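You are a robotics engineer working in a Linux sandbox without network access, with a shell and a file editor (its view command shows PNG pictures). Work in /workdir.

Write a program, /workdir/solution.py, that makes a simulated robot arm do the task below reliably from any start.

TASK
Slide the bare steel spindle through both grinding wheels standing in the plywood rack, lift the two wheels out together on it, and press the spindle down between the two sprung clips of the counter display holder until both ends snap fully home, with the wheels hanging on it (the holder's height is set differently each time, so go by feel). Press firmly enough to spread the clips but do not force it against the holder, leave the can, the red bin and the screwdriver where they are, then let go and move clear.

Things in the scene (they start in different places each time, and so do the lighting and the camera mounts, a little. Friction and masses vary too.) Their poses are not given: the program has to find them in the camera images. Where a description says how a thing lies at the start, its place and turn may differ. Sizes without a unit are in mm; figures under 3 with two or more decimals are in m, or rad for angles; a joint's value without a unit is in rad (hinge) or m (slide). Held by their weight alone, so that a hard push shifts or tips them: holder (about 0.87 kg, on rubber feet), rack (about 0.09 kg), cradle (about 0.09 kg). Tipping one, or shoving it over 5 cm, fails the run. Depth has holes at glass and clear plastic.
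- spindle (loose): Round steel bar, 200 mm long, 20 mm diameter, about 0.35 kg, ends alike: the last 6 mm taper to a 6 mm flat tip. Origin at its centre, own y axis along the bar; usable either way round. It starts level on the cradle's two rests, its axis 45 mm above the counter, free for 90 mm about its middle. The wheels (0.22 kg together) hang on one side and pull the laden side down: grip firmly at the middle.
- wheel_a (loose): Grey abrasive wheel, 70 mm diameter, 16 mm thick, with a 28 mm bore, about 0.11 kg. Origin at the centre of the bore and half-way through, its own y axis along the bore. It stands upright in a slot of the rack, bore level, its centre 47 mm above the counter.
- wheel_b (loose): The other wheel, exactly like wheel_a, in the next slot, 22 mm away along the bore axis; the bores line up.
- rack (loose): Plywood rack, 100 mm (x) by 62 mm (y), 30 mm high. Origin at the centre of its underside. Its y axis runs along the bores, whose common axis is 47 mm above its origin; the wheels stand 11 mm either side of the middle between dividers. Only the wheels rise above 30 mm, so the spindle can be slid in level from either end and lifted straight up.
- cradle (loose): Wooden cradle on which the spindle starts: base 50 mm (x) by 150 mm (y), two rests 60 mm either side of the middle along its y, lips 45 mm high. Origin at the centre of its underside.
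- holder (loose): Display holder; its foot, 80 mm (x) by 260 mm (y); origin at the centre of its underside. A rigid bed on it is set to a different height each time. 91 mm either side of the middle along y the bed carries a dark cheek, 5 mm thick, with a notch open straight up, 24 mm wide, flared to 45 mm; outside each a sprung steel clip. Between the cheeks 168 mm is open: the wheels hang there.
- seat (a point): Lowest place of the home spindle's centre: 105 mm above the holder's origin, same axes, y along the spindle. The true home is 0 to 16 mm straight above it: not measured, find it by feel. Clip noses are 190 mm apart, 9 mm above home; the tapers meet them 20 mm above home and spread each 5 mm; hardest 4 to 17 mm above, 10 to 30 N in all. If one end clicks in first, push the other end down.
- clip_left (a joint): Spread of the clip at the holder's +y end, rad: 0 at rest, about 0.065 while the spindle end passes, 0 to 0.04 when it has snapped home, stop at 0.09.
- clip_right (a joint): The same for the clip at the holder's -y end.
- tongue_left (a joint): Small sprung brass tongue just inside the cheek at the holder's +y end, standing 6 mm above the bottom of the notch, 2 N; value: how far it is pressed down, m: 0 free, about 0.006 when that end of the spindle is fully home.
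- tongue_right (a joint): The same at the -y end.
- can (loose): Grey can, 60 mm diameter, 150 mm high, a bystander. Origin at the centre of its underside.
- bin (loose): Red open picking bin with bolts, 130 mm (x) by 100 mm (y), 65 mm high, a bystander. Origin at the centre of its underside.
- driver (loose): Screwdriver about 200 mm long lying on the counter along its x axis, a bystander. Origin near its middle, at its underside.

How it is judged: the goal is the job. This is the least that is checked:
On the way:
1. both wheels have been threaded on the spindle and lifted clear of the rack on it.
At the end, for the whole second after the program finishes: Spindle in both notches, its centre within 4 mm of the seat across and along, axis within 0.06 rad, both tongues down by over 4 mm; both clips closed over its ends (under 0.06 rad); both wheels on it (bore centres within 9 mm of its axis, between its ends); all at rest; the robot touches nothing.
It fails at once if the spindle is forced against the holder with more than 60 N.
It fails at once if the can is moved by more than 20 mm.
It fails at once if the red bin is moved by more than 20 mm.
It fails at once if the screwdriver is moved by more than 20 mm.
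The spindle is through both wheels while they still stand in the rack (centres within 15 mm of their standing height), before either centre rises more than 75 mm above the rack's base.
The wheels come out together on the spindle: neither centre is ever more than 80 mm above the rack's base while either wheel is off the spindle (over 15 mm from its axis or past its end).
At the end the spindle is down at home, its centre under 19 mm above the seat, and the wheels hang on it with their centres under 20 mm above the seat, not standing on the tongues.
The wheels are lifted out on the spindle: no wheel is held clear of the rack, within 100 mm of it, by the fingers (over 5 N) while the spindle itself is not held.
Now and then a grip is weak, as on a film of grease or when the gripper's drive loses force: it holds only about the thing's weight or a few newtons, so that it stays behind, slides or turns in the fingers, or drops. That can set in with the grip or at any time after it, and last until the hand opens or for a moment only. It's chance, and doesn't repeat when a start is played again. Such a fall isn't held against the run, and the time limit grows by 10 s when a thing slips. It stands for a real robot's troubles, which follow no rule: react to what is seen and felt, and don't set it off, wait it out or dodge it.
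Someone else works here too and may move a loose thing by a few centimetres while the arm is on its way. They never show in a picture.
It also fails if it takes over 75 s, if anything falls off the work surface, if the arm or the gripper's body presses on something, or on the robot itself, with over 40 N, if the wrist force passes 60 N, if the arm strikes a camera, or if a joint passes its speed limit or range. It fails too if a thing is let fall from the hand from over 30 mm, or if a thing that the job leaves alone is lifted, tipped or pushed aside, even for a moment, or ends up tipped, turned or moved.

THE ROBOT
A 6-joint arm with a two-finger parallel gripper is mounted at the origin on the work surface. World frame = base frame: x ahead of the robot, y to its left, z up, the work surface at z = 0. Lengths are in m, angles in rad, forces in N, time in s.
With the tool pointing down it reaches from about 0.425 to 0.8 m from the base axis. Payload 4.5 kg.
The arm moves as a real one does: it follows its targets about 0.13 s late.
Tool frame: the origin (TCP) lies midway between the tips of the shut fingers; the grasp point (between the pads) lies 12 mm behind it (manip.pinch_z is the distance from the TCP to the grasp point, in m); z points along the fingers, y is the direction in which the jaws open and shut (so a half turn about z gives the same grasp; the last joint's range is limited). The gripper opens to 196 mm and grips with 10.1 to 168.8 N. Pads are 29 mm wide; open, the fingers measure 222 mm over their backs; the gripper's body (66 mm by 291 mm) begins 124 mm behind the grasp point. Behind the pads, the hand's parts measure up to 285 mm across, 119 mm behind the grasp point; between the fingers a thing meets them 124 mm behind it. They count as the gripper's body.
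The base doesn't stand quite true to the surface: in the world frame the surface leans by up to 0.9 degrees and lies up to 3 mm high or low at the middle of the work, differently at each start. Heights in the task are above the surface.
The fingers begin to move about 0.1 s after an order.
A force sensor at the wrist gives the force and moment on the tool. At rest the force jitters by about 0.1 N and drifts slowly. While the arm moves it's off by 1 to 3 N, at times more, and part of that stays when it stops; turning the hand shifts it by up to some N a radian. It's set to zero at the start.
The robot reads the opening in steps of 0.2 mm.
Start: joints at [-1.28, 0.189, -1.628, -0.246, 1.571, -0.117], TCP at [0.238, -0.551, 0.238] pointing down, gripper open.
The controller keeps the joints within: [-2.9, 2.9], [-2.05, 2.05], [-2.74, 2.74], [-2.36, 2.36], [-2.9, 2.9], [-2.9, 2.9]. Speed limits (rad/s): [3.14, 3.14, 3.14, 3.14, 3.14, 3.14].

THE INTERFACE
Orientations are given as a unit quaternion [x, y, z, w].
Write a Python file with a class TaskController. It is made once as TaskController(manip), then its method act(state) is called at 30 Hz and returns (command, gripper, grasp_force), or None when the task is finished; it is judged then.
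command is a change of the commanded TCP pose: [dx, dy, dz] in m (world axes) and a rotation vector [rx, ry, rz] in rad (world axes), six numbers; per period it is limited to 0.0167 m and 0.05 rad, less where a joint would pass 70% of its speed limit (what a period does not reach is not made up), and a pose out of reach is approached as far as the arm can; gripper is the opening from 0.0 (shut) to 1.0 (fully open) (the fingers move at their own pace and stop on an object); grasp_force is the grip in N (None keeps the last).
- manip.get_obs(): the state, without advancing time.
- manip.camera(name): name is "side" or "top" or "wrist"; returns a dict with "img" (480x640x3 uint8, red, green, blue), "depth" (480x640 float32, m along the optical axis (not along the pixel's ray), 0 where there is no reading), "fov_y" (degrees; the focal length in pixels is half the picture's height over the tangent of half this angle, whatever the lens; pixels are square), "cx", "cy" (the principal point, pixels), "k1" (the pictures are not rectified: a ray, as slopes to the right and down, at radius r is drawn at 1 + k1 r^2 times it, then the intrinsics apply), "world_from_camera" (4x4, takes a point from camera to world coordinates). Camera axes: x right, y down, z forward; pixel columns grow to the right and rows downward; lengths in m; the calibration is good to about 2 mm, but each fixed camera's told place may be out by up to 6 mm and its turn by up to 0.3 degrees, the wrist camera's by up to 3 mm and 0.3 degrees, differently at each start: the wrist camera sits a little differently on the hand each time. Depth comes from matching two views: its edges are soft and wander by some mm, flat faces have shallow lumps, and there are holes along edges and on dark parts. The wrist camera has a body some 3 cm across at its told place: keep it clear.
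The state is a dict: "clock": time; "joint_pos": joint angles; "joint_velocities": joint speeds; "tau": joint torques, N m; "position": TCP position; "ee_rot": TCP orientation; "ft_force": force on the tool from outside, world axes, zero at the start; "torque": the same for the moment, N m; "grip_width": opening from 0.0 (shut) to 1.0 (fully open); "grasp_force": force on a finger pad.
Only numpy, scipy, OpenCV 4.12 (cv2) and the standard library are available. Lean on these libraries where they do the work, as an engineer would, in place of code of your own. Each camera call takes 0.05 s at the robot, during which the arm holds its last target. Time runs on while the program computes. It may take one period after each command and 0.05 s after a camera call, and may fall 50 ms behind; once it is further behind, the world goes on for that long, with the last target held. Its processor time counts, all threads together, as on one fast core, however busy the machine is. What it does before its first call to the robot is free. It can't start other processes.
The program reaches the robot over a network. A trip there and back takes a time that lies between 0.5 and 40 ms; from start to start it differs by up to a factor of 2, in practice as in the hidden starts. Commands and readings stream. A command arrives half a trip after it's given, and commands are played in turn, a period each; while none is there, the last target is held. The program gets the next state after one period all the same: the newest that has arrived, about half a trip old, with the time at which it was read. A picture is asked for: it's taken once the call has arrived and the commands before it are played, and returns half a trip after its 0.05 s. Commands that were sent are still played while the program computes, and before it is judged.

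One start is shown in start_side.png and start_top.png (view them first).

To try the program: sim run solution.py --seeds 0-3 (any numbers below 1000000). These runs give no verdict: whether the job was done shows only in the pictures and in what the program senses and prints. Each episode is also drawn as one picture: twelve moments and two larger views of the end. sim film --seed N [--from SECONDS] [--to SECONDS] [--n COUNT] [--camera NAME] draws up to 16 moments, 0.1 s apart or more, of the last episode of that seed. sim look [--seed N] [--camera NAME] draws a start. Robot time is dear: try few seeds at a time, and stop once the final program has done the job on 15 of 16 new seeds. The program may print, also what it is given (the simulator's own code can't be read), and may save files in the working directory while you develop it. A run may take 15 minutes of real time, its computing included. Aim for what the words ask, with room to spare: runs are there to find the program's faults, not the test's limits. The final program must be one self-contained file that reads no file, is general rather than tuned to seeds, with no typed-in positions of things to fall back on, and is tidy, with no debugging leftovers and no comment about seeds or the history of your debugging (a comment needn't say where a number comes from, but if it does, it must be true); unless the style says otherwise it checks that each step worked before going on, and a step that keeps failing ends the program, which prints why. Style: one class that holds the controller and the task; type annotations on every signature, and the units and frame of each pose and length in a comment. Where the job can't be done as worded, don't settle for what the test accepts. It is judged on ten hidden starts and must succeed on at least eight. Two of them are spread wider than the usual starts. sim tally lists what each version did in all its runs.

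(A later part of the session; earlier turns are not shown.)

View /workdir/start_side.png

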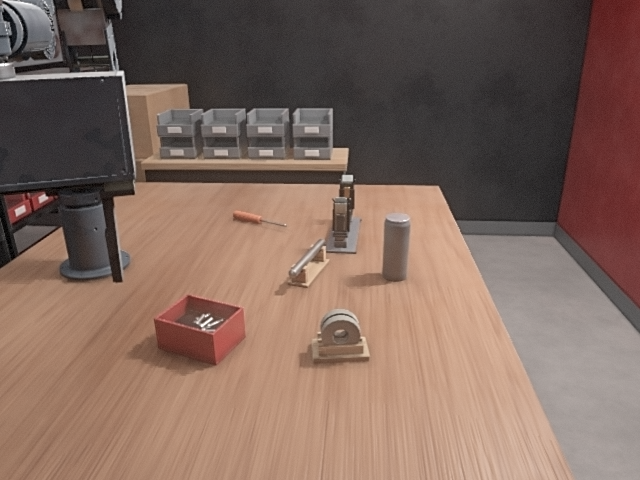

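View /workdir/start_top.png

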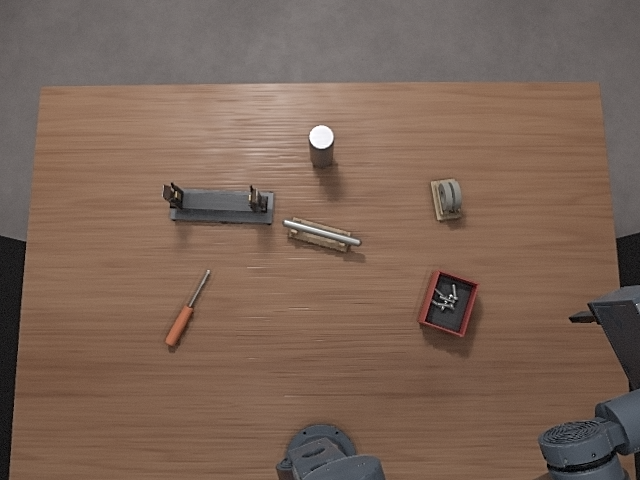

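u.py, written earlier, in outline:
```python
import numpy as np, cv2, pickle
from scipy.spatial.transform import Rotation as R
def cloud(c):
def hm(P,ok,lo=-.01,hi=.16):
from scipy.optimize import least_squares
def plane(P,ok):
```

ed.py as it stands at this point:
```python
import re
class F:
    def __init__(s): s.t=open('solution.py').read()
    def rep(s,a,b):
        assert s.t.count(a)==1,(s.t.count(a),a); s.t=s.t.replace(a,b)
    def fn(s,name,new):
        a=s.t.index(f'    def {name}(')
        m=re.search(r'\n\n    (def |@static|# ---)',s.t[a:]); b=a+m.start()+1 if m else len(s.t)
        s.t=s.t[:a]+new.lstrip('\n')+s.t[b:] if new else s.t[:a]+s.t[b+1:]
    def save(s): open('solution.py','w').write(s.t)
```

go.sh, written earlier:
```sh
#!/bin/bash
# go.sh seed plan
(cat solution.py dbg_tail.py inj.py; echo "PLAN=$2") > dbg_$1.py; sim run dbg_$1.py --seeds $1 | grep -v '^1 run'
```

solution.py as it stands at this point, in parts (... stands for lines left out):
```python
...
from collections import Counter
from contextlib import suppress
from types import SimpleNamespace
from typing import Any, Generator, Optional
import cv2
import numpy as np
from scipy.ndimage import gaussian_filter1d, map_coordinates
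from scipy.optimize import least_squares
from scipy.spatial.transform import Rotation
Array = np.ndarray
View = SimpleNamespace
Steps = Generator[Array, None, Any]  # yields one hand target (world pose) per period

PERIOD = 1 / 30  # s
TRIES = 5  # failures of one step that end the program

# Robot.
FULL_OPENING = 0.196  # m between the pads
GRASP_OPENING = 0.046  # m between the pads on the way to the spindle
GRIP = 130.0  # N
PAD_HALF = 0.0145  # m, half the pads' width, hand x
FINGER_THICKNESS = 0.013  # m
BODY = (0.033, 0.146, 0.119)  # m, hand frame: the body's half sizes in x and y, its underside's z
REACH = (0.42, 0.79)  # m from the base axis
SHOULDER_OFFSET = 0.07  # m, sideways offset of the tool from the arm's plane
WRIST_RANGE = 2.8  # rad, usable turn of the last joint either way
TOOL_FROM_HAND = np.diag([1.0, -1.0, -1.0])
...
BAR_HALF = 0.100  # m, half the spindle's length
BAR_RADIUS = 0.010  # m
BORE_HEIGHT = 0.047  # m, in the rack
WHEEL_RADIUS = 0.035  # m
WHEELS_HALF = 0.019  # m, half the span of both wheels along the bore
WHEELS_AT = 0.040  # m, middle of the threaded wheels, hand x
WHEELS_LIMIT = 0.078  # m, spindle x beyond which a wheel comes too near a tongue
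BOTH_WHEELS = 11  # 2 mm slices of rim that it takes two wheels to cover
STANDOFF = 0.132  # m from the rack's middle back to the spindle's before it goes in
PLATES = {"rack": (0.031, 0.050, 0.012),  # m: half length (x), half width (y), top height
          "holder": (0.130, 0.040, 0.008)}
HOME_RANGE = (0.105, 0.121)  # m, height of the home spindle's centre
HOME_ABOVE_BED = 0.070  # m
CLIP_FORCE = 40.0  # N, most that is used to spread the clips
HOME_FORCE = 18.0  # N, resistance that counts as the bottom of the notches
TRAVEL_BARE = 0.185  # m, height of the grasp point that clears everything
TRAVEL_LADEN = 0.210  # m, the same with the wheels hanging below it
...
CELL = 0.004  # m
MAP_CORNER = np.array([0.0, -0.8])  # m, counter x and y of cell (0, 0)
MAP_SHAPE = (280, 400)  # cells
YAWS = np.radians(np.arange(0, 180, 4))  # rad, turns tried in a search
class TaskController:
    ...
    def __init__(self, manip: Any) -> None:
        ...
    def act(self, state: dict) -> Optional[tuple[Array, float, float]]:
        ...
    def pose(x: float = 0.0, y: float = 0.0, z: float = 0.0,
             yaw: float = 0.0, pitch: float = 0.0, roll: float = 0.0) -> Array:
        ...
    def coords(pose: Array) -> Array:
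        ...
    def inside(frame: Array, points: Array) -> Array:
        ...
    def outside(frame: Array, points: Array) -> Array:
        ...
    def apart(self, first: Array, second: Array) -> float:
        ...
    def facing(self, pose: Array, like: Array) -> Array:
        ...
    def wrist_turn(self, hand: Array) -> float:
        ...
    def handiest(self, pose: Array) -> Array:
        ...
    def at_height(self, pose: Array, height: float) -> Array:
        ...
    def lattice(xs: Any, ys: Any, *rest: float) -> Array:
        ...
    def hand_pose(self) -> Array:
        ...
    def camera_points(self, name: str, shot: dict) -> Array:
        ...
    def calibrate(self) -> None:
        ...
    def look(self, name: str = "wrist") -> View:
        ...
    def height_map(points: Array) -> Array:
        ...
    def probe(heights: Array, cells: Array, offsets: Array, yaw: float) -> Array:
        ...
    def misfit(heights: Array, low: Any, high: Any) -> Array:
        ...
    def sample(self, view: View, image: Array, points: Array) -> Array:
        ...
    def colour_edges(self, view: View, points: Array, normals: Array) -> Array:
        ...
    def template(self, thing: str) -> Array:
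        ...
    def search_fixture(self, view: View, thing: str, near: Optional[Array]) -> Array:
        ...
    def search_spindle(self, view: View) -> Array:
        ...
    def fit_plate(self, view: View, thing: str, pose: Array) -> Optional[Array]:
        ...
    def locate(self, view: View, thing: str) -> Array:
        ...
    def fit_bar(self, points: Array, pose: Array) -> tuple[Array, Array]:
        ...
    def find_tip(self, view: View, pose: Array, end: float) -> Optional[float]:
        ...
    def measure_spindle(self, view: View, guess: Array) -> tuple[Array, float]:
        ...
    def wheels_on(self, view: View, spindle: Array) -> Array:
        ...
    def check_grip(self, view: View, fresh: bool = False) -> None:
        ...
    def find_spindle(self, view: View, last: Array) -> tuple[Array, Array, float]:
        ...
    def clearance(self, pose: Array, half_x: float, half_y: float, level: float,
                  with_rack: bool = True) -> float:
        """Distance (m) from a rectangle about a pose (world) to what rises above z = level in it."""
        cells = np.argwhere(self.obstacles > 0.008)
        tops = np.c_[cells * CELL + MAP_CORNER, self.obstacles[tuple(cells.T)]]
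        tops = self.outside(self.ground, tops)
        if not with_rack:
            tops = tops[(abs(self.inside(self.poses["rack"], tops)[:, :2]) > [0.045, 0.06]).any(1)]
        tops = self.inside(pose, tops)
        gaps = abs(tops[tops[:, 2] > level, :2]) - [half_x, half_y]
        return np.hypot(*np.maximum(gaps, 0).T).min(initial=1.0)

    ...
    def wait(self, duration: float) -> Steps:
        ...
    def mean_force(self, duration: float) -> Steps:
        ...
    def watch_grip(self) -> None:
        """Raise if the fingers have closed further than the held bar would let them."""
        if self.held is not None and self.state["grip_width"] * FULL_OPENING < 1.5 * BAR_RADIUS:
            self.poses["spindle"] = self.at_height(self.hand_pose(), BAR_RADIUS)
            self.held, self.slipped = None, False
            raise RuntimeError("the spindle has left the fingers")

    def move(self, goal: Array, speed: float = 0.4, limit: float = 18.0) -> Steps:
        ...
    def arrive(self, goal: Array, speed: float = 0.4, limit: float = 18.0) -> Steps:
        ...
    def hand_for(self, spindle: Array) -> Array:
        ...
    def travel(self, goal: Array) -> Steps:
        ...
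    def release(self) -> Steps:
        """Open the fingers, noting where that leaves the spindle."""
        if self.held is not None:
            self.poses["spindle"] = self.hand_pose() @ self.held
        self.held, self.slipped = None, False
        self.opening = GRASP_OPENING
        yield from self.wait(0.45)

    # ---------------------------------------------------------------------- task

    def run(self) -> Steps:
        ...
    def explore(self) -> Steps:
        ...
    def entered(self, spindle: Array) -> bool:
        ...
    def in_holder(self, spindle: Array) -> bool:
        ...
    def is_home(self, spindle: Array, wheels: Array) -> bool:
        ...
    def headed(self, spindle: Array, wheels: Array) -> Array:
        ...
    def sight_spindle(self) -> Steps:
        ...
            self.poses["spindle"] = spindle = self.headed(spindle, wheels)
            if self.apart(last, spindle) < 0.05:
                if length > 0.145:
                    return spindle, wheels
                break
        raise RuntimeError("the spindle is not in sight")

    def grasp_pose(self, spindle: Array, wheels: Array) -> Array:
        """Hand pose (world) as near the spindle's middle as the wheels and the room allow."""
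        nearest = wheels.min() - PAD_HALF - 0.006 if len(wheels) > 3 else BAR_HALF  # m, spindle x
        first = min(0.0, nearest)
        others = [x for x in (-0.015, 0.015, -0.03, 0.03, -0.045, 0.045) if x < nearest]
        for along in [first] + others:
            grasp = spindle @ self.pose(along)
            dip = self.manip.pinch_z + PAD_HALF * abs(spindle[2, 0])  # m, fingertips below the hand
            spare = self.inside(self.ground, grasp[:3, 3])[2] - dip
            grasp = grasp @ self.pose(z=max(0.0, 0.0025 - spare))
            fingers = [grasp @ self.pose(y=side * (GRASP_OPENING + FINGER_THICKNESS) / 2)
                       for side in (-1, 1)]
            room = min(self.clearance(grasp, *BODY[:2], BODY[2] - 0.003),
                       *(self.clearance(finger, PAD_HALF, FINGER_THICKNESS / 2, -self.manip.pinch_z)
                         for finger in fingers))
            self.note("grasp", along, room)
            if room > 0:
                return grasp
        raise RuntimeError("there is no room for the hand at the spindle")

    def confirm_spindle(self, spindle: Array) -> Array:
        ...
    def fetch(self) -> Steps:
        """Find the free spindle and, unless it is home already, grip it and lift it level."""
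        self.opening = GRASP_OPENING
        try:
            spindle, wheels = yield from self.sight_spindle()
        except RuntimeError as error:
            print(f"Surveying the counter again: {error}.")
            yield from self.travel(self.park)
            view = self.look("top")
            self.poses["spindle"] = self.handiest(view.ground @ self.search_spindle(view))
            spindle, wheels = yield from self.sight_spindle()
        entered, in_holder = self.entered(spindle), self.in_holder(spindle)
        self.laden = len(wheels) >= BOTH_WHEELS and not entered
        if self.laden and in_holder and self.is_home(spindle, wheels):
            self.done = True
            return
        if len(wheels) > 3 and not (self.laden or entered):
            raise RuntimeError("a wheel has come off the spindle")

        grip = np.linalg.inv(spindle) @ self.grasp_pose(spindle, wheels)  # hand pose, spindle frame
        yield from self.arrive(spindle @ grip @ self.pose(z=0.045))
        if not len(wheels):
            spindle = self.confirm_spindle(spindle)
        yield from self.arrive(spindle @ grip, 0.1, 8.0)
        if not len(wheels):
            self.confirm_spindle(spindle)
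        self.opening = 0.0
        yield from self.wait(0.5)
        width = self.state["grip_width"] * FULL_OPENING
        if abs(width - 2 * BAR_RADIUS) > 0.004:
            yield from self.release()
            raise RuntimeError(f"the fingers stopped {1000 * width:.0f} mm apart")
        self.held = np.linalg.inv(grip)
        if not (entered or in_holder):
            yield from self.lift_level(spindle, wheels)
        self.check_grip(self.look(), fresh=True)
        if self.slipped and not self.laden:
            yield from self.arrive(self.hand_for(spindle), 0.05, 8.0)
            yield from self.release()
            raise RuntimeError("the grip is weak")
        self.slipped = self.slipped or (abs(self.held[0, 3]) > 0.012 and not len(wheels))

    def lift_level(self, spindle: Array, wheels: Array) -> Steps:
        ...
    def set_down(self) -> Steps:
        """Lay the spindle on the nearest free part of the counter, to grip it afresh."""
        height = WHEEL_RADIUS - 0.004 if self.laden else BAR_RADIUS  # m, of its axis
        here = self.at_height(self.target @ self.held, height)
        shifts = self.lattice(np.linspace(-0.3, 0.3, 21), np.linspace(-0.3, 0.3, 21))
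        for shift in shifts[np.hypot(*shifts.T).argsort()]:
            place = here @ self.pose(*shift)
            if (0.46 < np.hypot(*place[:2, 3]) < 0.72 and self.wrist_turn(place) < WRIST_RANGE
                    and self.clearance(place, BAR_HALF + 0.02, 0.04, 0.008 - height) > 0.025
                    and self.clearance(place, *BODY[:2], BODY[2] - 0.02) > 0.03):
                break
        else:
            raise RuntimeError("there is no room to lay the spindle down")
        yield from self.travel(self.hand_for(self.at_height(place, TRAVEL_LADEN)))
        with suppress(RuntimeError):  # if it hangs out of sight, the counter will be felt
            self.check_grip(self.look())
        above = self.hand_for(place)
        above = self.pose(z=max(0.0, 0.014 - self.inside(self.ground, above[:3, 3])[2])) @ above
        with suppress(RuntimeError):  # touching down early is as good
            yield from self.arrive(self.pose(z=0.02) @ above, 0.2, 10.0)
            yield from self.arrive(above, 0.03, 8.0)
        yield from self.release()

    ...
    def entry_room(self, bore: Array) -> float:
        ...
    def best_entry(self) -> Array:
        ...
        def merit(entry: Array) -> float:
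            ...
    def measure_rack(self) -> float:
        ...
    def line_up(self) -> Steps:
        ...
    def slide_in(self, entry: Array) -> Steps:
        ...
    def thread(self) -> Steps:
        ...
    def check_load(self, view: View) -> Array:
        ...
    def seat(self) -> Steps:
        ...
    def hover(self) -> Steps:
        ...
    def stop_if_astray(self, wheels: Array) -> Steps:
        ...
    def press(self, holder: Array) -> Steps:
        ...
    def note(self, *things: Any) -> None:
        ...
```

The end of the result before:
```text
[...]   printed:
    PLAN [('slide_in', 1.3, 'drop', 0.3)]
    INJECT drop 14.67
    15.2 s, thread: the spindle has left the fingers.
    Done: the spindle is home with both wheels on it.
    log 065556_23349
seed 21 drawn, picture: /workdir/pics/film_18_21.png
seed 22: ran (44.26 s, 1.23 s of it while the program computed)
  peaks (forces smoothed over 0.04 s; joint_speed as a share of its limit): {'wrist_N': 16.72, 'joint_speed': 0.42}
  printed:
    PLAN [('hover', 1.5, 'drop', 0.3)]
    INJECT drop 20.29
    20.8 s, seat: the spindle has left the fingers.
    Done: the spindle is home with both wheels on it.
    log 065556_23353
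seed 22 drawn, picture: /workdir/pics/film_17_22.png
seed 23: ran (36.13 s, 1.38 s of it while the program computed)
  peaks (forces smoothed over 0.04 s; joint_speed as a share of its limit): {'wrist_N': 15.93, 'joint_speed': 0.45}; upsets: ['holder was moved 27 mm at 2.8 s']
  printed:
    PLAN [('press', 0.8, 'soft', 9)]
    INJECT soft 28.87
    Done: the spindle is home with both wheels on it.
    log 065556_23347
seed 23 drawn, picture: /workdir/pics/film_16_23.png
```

```bash
cd /workdir; grep -v -e plate -e press data/065556_23348.txt | cut -c1-130|head -40; grep -v -e plate -e press data/065556_23349.txt | cut -c1-130 | sed -n 18,60p;  grep -v -e plate -e press data/065556_23353.txt | cut -c1-130 | sed -n 32,60p; grep press data/065556_23347.txt | awk 'NR%8==0';python3 -c "
from u import *
log,_,_=pickle.load(open('data/065556_23349.pkl','rb'))
F=np.array([l[0]['ft_force'] for l in log]);i=np.linalg.norm(F,axis=1).argmax()
for l in log[i-6:i+8]:s=l[0];print(round(s['clock'],2),s['position'],s['ft_force'].round(1),round(s['grip_width']*196,1))
"
```

View /workdir/pics/film_19_20.png

View /workdir/pics/film_17_22.png

```text
0.00 STEP explore
0.00 search rack 0.0293
0.00 search holder 0.0757
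0.00 search spindle 0.002 1217. [ 0.56   -0.076   0.0416  1.2566  0.      0.    ]
0.33 STEP fetch
2.93 spindle [ 0.5564 -0.0743  0.0451 -1.907  -0.0003  0.0002] 0.2 [-0.0027 -0.001 ]
2.93 grasp 0. 0.0113
4.17 spindle [ 0.5575 -0.0726  0.0451 -1.9075  0.0005 -0.0004] 0.14 [0.0023]
5.17 spindle [ 0.5569 -0.0749  0.0452 -1.9056  0.0014 -0.0005] 0.12 [-0.0002]
6.36 grip [-0.0005  0.0001 -0.0005  0.     -0.0047  0.    ] 0.0007 6287. 0.09945487595454378
6.36 STEP thread
6.36 side 0.0725 0.664 0.
6.36 side 0.0734 0.6637 0.
6.36 side 0.0436 0.6642 0.
6.36 side 0.0472 0.664 0.
8.31 STEP fetch
9.07 search spindle 0.0615 458. [ 0.588  -0.124   0.0125  0.9076  0.      0.    ]
9.07 spindle [ 0.5864 -0.1228  0.0101 -2.1691  0.0004 -0.    ] 0.17 [-0.0025]
10.04 spindle [ 0.5885 -0.1211  0.0101 -2.1792 -0.0016 -0.0009] 0.2 [-0.0031 -0.0007]
10.04 grasp 0. 0.
10.04 grasp -0.015 0.
10.04 grasp 0.015 0.
10.04 grasp -0.03 0.
10.04 grasp 0.03 0.
10.04 grasp -0.045 0.
10.04 grasp 0.045 0.
10.31 STEP fetch
10.68 spindle [ 0.5895 -0.1195  0.0101 -2.1774 -0.0019 -0.0007] 0.2 [-0.0007  0.0008]
10.68 grasp 0. 0.
10.68 grasp -0.015 0.
10.68 grasp 0.015 0.
10.68 grasp -0.03 0.
10.68 grasp 0.03 0.
10.68 grasp -0.045 0.
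10.68 grasp 0.045 0.
10.94 STEP fetch
11.31 spindle [ 0.5894 -0.1195  0.0101 -2.1792 -0.0005 -0.0008] 0.2 [-0.0009  0.0006]
11.31 grasp 0. 0.
11.31 grasp -0.015 0.
11.31 grasp 0.015 0.
10.98 locate rack [ 0.6162 -0.1875  0.0034  1.2301  0.004   0.0077] 0.121
10.98 side 0.1345 0.6519 0.
12.03 grip [ 0.0004  0.0004 -0.0005  0.     -0.0017  0.    ] 0.0001 6220. 0.09995040733432656
12.03 locate rack [ 0.6159 -0.1881  0.0037  1.2289  0.0043  0.0073] 0.121
13.35 grip [ 0.0002  0.0005 -0.0004  0.      0.0008  0.    ] 0.0003 6307. 0.09975396829298085
13.35 locate rack [ 0.6155 -0.1887  0.0037  1.2314  0.0037  0.0073] 0.121
14.31 grip [ 0.0004  0.0006 -0.0003  0.      0.0008  0.    ] 0.0002 5140. None
14.31 locate rack [ 0.6156 -0.1886  0.0035  1.2318  0.0041  0.0073] 0.121
15.40 STEP fetch
16.97 spindle [ 0.5878 -0.2653  0.0299  1.2247 -0.1886 -0.0105] 0.18 [-0.0157]
16.97 search spindle 0.0821 482. [ 0.58   -0.284   0.0272  1.1868 -0.1781  0.    ]
16.97 spindle [ 0.581  -0.2842  0.0262  1.2262 -0.1873 -0.007 ] 0.18 [0.0048]
16.97 locate rack [ 0.6161 -0.1879  0.0038  1.2324  0.0046  0.0072] 0.121
16.97 grasp 0. 0.0102
19.65 grip [ 0.      0.0005 -0.0001  0.     -0.0012  0.    ] 0.0005 4856. None
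19.65 STEP thread
21.83 grip [-0.      0.0007 -0.0004  0.     -0.0114  0.    ] 0.0002 2527. None
21.83 locate rack [ 0.6157 -0.1883  0.0033  1.232   0.0042  0.0076] 0.121
23.10 grip [-0.0014  0.0006  0.0001  0.      0.0007  0.    ] 0.0014 2257. 0.09855847971311972
23.10 locate rack [ 0.6157 -0.1881  0.003   1.2309  0.0044  0.0081] 0.121
23.86 grip [-0.0015  0.0006 -0.      0.      0.001   0.    ] 0.0015 2432. 0.09852079049388389
24.66 grip [-0.0014  0.0004 -0.0004  0.     -0.0036  0.    ] 0.0014 2264. 0.09858525607812567
24.66 wheels [0.022 0.024 0.026 0.028 0.03  0.032 0.034 0.036 0.038 0.044 0.046 0.048 0.05  0.052 0.054 0.056 0.058]
24.66 STEP seat
27.20 grip [-0.0015  0.0006 -0.0004  0.     -0.0028  0.    ] 0.0015 2338. 0.09852475425132735
27.20 wheels [0.022 0.024 0.026 0.028 0.03  0.032 0.034 0.036 0.038 0.044 0.046 0.048 0.05  0.052 0.054 0.056 0.058]
27.20 search holder 0.0587
27.20 locate holder [ 0.6463  0.2256  0.0003  1.8449 -0.004   0.0124] 0.1154
28.99 grip [-0.0015  0.0003  0.0002  0.      0.0045  0.    ] 0.0016 2404. 0.0984731670908385
28.99 wheels [0.022 0.024 0.026 0.028 0.03  0.032 0.034 0.036 0.038 0.044 0.046 0.048 0.05  0.052 0.054 0.056 0.058]
28.99 locate holder [ 0.6474  0.2241 -0.0004  1.8501 -0.0041  0.0129] 0.1154
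28.99 shift [ 0.0006 -0.0017 -0.0007]
29.83 grip [-0.0015  0.0004 -0.0003  0.     -0.0016  0.    ] 0.0015 2198. 0.0985432673734039
29.83 wheels [0.022 0.024 0.026 0.028 0.03  0.032 0.034 0.036 0.038 0.044 0.046 0.048 0.05  0.052 0.054 0.056 0.058]
29.83 locate holder [ 0.648   0.2239 -0.0004  1.8535 -0.004   0.0128] 0.1154
29.83 shift [ 0.0004 -0.0002 -0.    ]
35.82 STEP fetch
37.32 spindle [ 0.6478  0.225   0.1153  1.8393 -0.0022 -0.0035] 0.16 []
37.32 locate holder [ 0.647   0.2243  0.      1.8468 -0.0039  0.0122] 0.1154
37.32 home [-0.0003 -0.0016] [-0.0003  0.0001] [0.024 0.026 0.028 0.03  0.032 0.034 0.036 0.038 0.046 0.048 0.05  0.052 0.054 0.05
18.79 STEP seat
21.02 STEP fetch
21.93 search spindle 0.1063 563. [ 0.576   0.068   0.0265  1.4661  0.1781 -0.    ]
21.93 spindle [ 0.5753  0.0678  0.0247 -1.6734 -0.1487 -0.0004] 0.13 [-0.0047]
23.27 spindle [ 0.5756  0.0724  0.0239 -1.6767 -0.1498  0.0007] 0.16 [-0.0026 -0.0006]
23.27 grasp 0. 0.0102
28.83 grip [-0.0001  0.0004 -0.0011  0.      0.0077  0.    ] 0.0019 2519. 0.09995039441185756
28.83 STEP seat
30.96 grip [-0.0005  0.0001 -0.0009  0.      0.0097  0.    ] 0.0005 2423. 0.09954300507548236
30.96 wheels [0.024 0.026 0.028 0.03  0.032 0.034 0.036 0.038 0.042 0.044 0.046 0.048 0.05  0.052 0.054 0.056 0.058]
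30.96 search holder 0.0807
30.96 locate holder [ 0.6839 -0.1843 -0.0013 -1.8371 -0.0015 -0.0069] 0.1128
33.13 grip [-0.0002  0.0003 -0.0009  0.      0.011   0.    ] 0.0002 2466. 0.09987311720757752
33.13 wheels [0.024 0.026 0.028 0.03  0.032 0.034 0.036 0.038 0.044 0.046 0.048 0.05  0.052 0.054 0.056 0.058]
33.13 locate holder [ 0.6844 -0.1854 -0.001  -1.8371 -0.0017 -0.0065] 0.1128
33.13 shift [ 0.0005 -0.0011  0.0003]
34.38 grip [-0.0001  0.0002 -0.0012  0.      0.006   0.    ] 0.0002 2507. 0.09996993814791506
34.38 wheels [0.024 0.026 0.028 0.03  0.032 0.034 0.036 0.038 0.044 0.046 0.048 0.05  0.052 0.054 0.056 0.058]
34.38 locate holder [ 0.6844 -0.1853 -0.0012 -1.8365 -0.0014 -0.0066] 0.1128
34.38 shift [ 0.      0.0001 -0.0002]
40.95 STEP fetch
42.82 spindle [ 0.684  -0.1857  0.1122 -1.8394 -0.      0.0023] 0.16 []
42.82 locate holder [ 0.6842 -0.1847 -0.001  -1.8362 -0.0014 -0.0069] 0.1128
42.82 home [ 0.0004 -0.0002] [-0.0006 -0.0006] [0.024 0.026 0.028 0.03  0.032 0.034 0.036 0.038 0.044 0.046 0.048 0.05  0.052 0.05
28.43 press [ 0.      0.     25.4333] 27.4446 [-0.0667 -0.1159 -0.0084] [0.0275 0.0601 0.0022]
28.70 press [ 0.   0.  22.5] 24.4129 [-0.172  -0.0648 -0.1239] [0.0131 0.0548 0.0179]
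28.97 press [ 0.      0.     19.5667] 21.5842 [0.4908 0.025  0.794 ] [ 0.0494 -0.0331  0.0176]
29.23 press [ 0.      0.     16.6333] 19.2607 [-0.0186  0.0394  4.9244] [0.0718 0.0595 0.0178]
29.50 press [ 0.   0.  13.7] 16.7212 [ 0.2674 -0.0643  9.7109] [0.0507 0.0118 0.0119]
29.77 press [ 0.      0.     10.7667] 11.5956 [1.2278 0.3553 1.5102] [ 0.1658 -0.2579  0.0037]
30.03 press [0.0081 0.     7.8333] 10.0912 [2.1796 0.6535 5.4267] [ 0.2017 -0.5898  0.0267]
30.30 press [0.1013 0.     5.12  ] 8.2815 [ 3.7143  1.0497 12.8435] [ 0.3653 -1.1632  0.0723]
30.57 press [0.2681 0.     3.2209] 5.3917 [ 5.3087 -1.0866  5.9576] [-0.2976 -1.626  -0.0477]
30.83 press [0.454  0.     1.9252] 2.0077 [ 3.1957 -0.2313  0.3864] [-0.0669 -1.0939 -0.0305]
31.10 press [0.5428 0.     0.8585] 1.4337 [2.1942 0.8391 0.7078] [ 0.2866 -0.7933  0.0291]
31.37 press [ 0.5653  0.     -0.2081] 0.981 [1.3213 0.7957 2.2188] [ 0.2741 -0.528   0.0456]
31.63 press [ 0.5653  0.     -1.2748] 0.153 [0.0903 1.4703 5.6286] [ 0.459  -0.2452  0.0537]
31.90 press [ 0.5653  0.0364 -2.3415] -0.0257 [-0.4034  2.8135 12.7552] [ 0.8415 -0.0792  0.0495]
32.17 press [ 0.5653  0.1506 -3.4081] -0.1289 [-0.4749  3.9235 17.8512] [ 1.1698 -0.0246  0.0589]
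15.1 [ 0.5879 -0.2699  0.0402] [-0.9  0.1  0. ] 23.9
15.13 [ 0.5885 -0.2683  0.0402] [-0.8  0.1  0.2] 23.2
15.17 [ 0.589  -0.2668  0.0402] [-1.   0.1  0. ] 19.3
15.2 [ 0.5894 -0.2655  0.0401] [-1.5 -2.8 -0.8] 13.6
15.23 [ 0.59   -0.2648  0.0404] [-7.4 -3.5 19.7] 7.9
15.27 [ 0.5913 -0.2654  0.0422] [-5.  -5.3 24.1] 4.1
15.3 [ 0.5922 -0.2655  0.0434] [-6.9 -5.  24.5] 2.1
15.33 [ 0.5925 -0.2654  0.0438] [-3.3 -5.1 18.5] 1.1
15.37 [ 0.5926 -0.2651  0.0438] [-2.9 -5.  17.1] 0.5
15.4 [ 0.5928 -0.2646  0.0438] [-1.4 -2.9 12.3] 0.5
15.43 [ 0.5929 -0.2644  0.0438] [-0.7 -4.5 12.9] 0.5
15.47 [ 0.593  -0.2644  0.0438] [-1.1 -4.8 12.5] 0.5
15.5 [ 0.5929 -0.2643  0.0438] [-0.9 -5.3 11.6] 0.5
15.53 [ 0.5925 -0.2641  0.044 ] [-0.3 -4.5  7.2] 1.2
```

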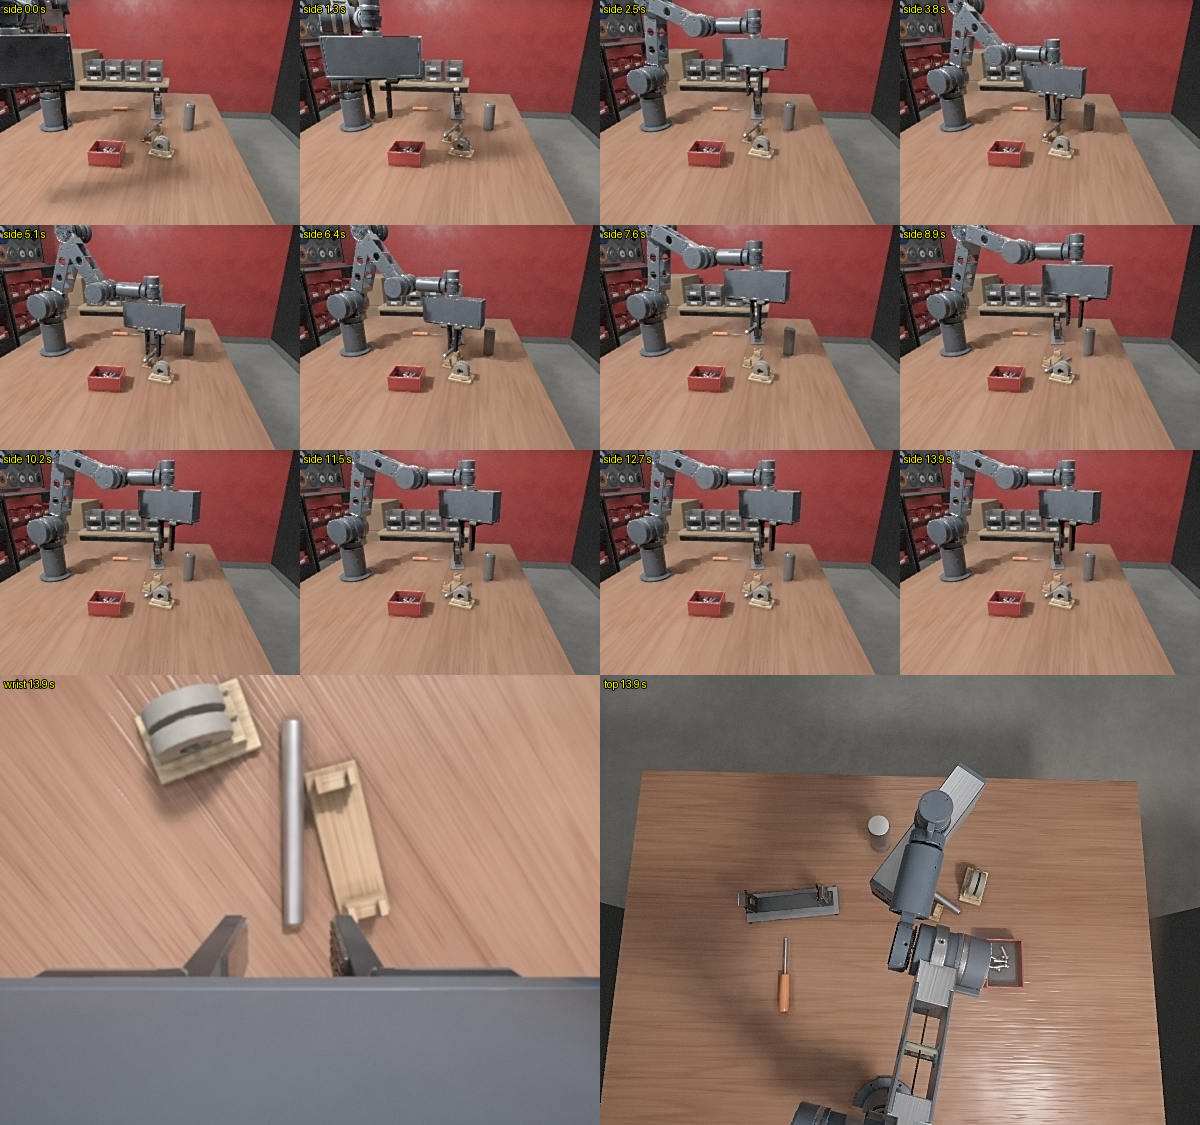

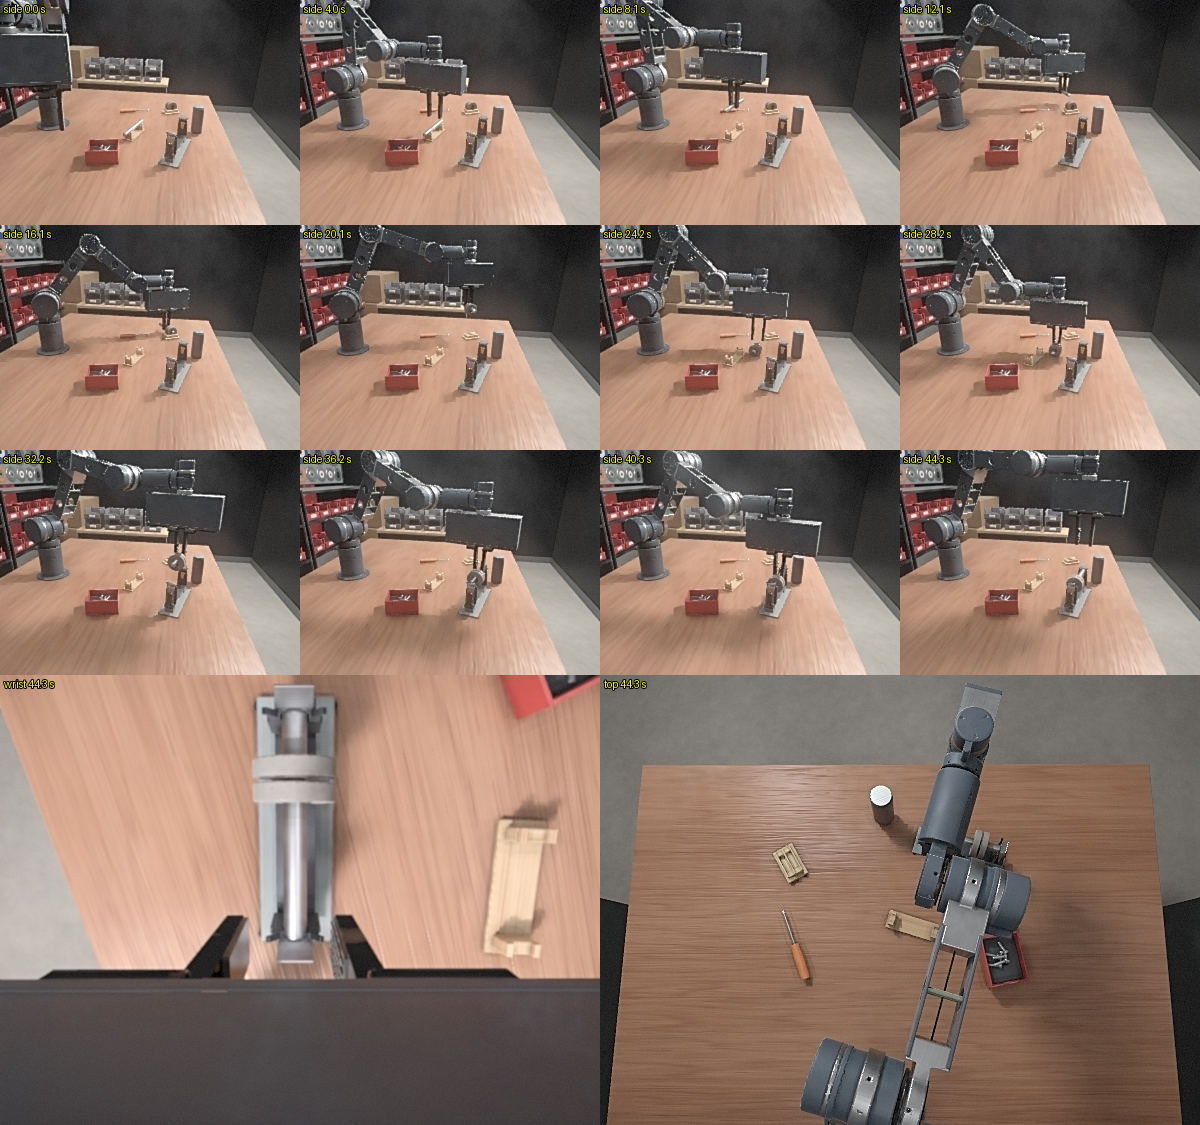

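```bash
cd /workdir; python3 - <<'E'
from ed import F
f=F()
f.rep("GRASP_OPENING = 0.046  # m between the pads on the way to the spindle\n","""VIEW_OPENING = 0.07  # m, to see the spindle between the fingers
GRASP_OPENING = 0.035  # m, on the way to and from the spindle
SHUT_OPENING = 0.012  # m, enough for the full grip, and little travel left if the bar drops out
""")
f.rep("self.opening = 0.0\n","self.opening = SHUT_OPENING\n")
f.rep('''* FULL_OPENING < 1.5 * BAR_RADIUS:
            self.poses["spindle"] = self.at_height(self.hand_pose(), BAR_RADIUS)
            self.held, self.slipped = None, False
''','''* FULL_OPENING < 1.65 * BAR_RADIUS:
            self.poses["spindle"] = self.at_height(self.hand_pose(), BAR_RADIUS)
            self.held, self.slipped, self.opening = None, False, GRASP_OPENING
''')
f.fn('travel','''
    def rise(self) -> Steps:
        """Go straight up until the hand and its load are clear of everything."""
        clear = TRAVEL_LADEN if self.laden else TRAVEL_BARE
        height = self.inside(self.ground, self.target[:3, 3])[2]
        if height < clear - 0.005:
            yield from self.move(self.pose(z=clear - height) @ self.target, 0.3)

    def travel(self, goal: Array) -> Steps:
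        """Rise, then go to a hand pose (world) that is clear of everything too."""
        yield from self.rise()
        yield from self.arrive(goal)
''')
f.rep('''        self.opening = GRASP_OPENING
        try:
            spindle, wheels''','''        yield from self.rise()
        self.opening = VIEW_OPENING
        try:
            spindle, wheels''')
f.fn('grasp_pose','''
    def blocked(self, hand: Array) -> tuple[bool, bool]:
        """Whether the body, and whether a finger, would meet something at a hand pose (world)."""
        fingers = [hand @ self.pose(y=side * (GRASP_OPENING + FINGER_THICKNESS) / 2) for side in (-1, 1)]
        return (self.clearance(hand, *BODY[:2], BODY[2] - 0.003) == 0,
                any(self.clearance(finger, PAD_HALF, FINGER_THICKNESS / 2, -self.manip.pinch_z) == 0
                    for finger in fingers))

    def choose_grip(self, spindle: Array, wheels: Array) -> tuple[Array, bool]:
        """Hand pose (spindle frame) nearest the middle with room for it; spindle: world pose.

        Also tells whether the fingers have room there, since there may be no such place."""
        nearest = wheels.min() - PAD_HALF - 0.006 if len(wheels) > 3 else BAR_HALF  # m, spindle x
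        dip = self.manip.pinch_z + PAD_HALF * abs(spindle[2, 0])  # m, fingertips below the hand
        options = []
        for along in np.minimum(np.linspace(-0.09, 0.09, 19), nearest):
            spare = self.inside(self.ground, (spindle @ self.pose(along))[:3, 3])[2] - dip
            grip = self.pose(along, z=max(0.0, 0.0025 - spare))
            body, finger = self.blocked(spindle @ grip)
            if not body:
                options.append((finger, abs(along), grip))
        if not options:
            raise RuntimeError("there is no room for the gripper's body over the spindle")
        finger, _, grip = min(options, key=lambda option: option[:2])
        self.note("grasp", grip[:3, 3], finger)
        return grip, not finger

    def rake(self, spindle: Array) -> Steps:
        """Roll the bare spindle (world pose) off a low edge between open fingertips, if it can be."""
        cage = spindle @ self.pose(z=self.manip.pinch_z + 0.004)
        if any(self.blocked(cage)):
            return
        for side in (-1, 1):
            if (self.clearance(spindle @ self.pose(y=side * 0.042), BAR_HALF, 0.024, 0.0 - 0.003) > 0
                    and not self.blocked(cage @ self.pose(y=side * 0.033))[0]):
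                yield from self.arrive(cage @ self.pose(z=0.03))
                yield from self.arrive(cage, 0.06, 8.0)
                yield from self.arrive(cage @ self.pose(y=side * 0.033), 0.04, 8.0)
                raise RuntimeError("the spindle had to be rolled clear first")
''')
f.rep("0.024, 0.0 - 0.003)","0.024, -0.003)")
f.rep("cells = np.argwhere(self.obstacles > 0.008)","cells = np.argwhere(self.obstacles > 0.006)")
f.rep('''        grip = np.linalg.inv(spindle) @ self.grasp_pose(spindle, wheels)  # hand pose, spindle frame
''','''        self.opening = GRASP_OPENING
        grip, roomy = self.choose_grip(spindle, wheels)
        off_centre = abs(grip[0, 3]) > 0.012 and not len(wheels)
        if (off_centre or not roomy) and self.inside(self.ground, spindle[:3, 3])[2] < 0.013:
            yield from self.rake(spindle)
''')
f.rep('''        if not len(wheels):
            spindle = self.confirm''','''        if not (len(wheels) or off_centre):
            spindle = self.confirm''')
f.rep('''        if not len(wheels):
            self.confirm''','''        if not (len(wheels) or off_centre):
            self.confirm''')
f.rep('''        self.check_grip(self.look(), fresh=True)
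''','''        if off_centre:
            yield from self.set_down()
            return
        self.check_grip(self.look(), fresh=True)
''')
f.rep('''        self.slipped = self.slipped or (abs(self.held[0, 3]) > 0.012 and not len(wheels))
''','')
f.rep('''        with suppress(RuntimeError):  # if it hangs out of sight, the counter will be felt
            self.check_grip(self.look())
''','')
f.save()
E
./go.sh 20 "[('line_up',1.2,'drop',0.3)]" > o1 & ./go.sh 24 "[('line_up',2.0,'drop',0.3),('press',0.3,19.9,9)]" >o2 & ./go.sh 25 "[('lift_level',0,'drop',1),('hover',1.2,19.85,0.25)]" >o3 &  ./go.sh 26 "[('line_up',0.5,19.9,0.3)]" >o4; wait; cat o1 o2 o3 o4
```

```text
seed 20: ran (42.81 s, 1.62 s of it while the program computed)
  peaks (forces smoothed over 0.04 s; joint_speed as a share of its limit): {'wrist_N': 6.03, 'joint_speed': 0.47}
  printed:
    PLAN [('line_up', 1.2, 'drop', 0.3)]
    The spindle has slipped 8 mm in the fingers.
    7.8 s, fetch: the grip is weak.
    INJECT drop 14.2
    14.7 s, thread: the spindle has left the fingers.
    20.1 s, fetch: there is no room to lay the spindle down.
    23.4 s, thread: the rack's outline cannot be made out.
    29.3 s, thread: the rack's outline cannot be made out.
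    35.4 s, thread: the rack's outline cannot be made out.
    41.3 s, thread: the rack's outline cannot be made out.
    Giving up: thread has failed 5 times.
    log 065845_29260
seed 20 drawn, picture: /workdir/pics/film_21_20.png
seed 24: ran (67.68 s, 3.66 s of it while the program computed)
  peaks (forces smoothed over 0.04 s; joint_speed as a share of its limit): {'wrist_N': 7.92, 'joint_speed': 0.47}; upsets: ['holder was moved 35 mm at 3.3 s']
  printed:
    PLAN [('line_up', 2.0, 'drop', 0.3), ('press', 0.3, 19.9, 9)]
    INJECT drop 9.24
    9.8 s, thread: the spindle has left the fingers.
    The spindle has slipped 9 mm in the fingers.
    17.1 s, fetch: the grip is weak.
    25.2 s, thread: there is a better way into the rack.
    The spindle has slipped 25 mm in the fingers.
    35.1 s, thread: the grip is weak.
    INJECT 19.9 51.13
    56.1 s, seat: the spindle slides in the fingers instead of going home.
    63.3 s, seat: there is no room to lay the spindle down.
    64.3 s, seat: there is no room to lay the spindle down.
    65.2 s, seat: there is no room to lay the spindle down.
    66.0 s, seat: there is no room to lay the spindle down.
    Giving up: seat has failed 5 times.
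    log 065845_29267
seed 24 drawn, picture: /workdir/pics/film_23_24.png
seed 25: ran (62.33 s, 2.32 s of it while the program computed)
  peaks (forces smoothed over 0.04 s; joint_speed as a share of its limit): {'wrist_N': 58.14, 'joint_speed': 0.33}
  printed:
    PLAN [('lift_level', 0, 'drop', 1), ('hover', 1.2, 19.85, 0.25)]
    INJECT drop 6.03
    The spindle has slipped 25 mm in the fingers.
    7.3 s, fetch: the spindle has left the fingers.
    INJECT 19.85 24.43
    24.9 s, seat: the spindle has left the fingers.
    28.2 s, fetch: the hand met 51 N on its way.
    32.2 s, fetch: the hand met 50 N on its way.
    36.2 s, fetch: the hand met 50 N on its way.
    Surveying the counter again: the spindle is not in sight.
    Done: the spindle is home with both wheels on it.
    log 065845_29265
seed 25 drawn, picture: /workdir/pics/film_22_25.png
seed 26: ran (39.68 s, 1.97 s of it while the program computed)
  peaks (forces smoothed over 0.04 s; joint_speed as a share of its limit): {'wrist_N': 15.45, 'joint_speed': 0.48}
  printed:
    PLAN [('line_up', 0.5, 19.9, 0.3)]
    INJECT 19.9 7.1
    7.6 s, thread: the spindle has left the fingers.
    Done: the spindle is home with both wheels on it.
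    log 065845_29257
seed 26 drawn, picture: /workdir/pics/film_20_26.png
```

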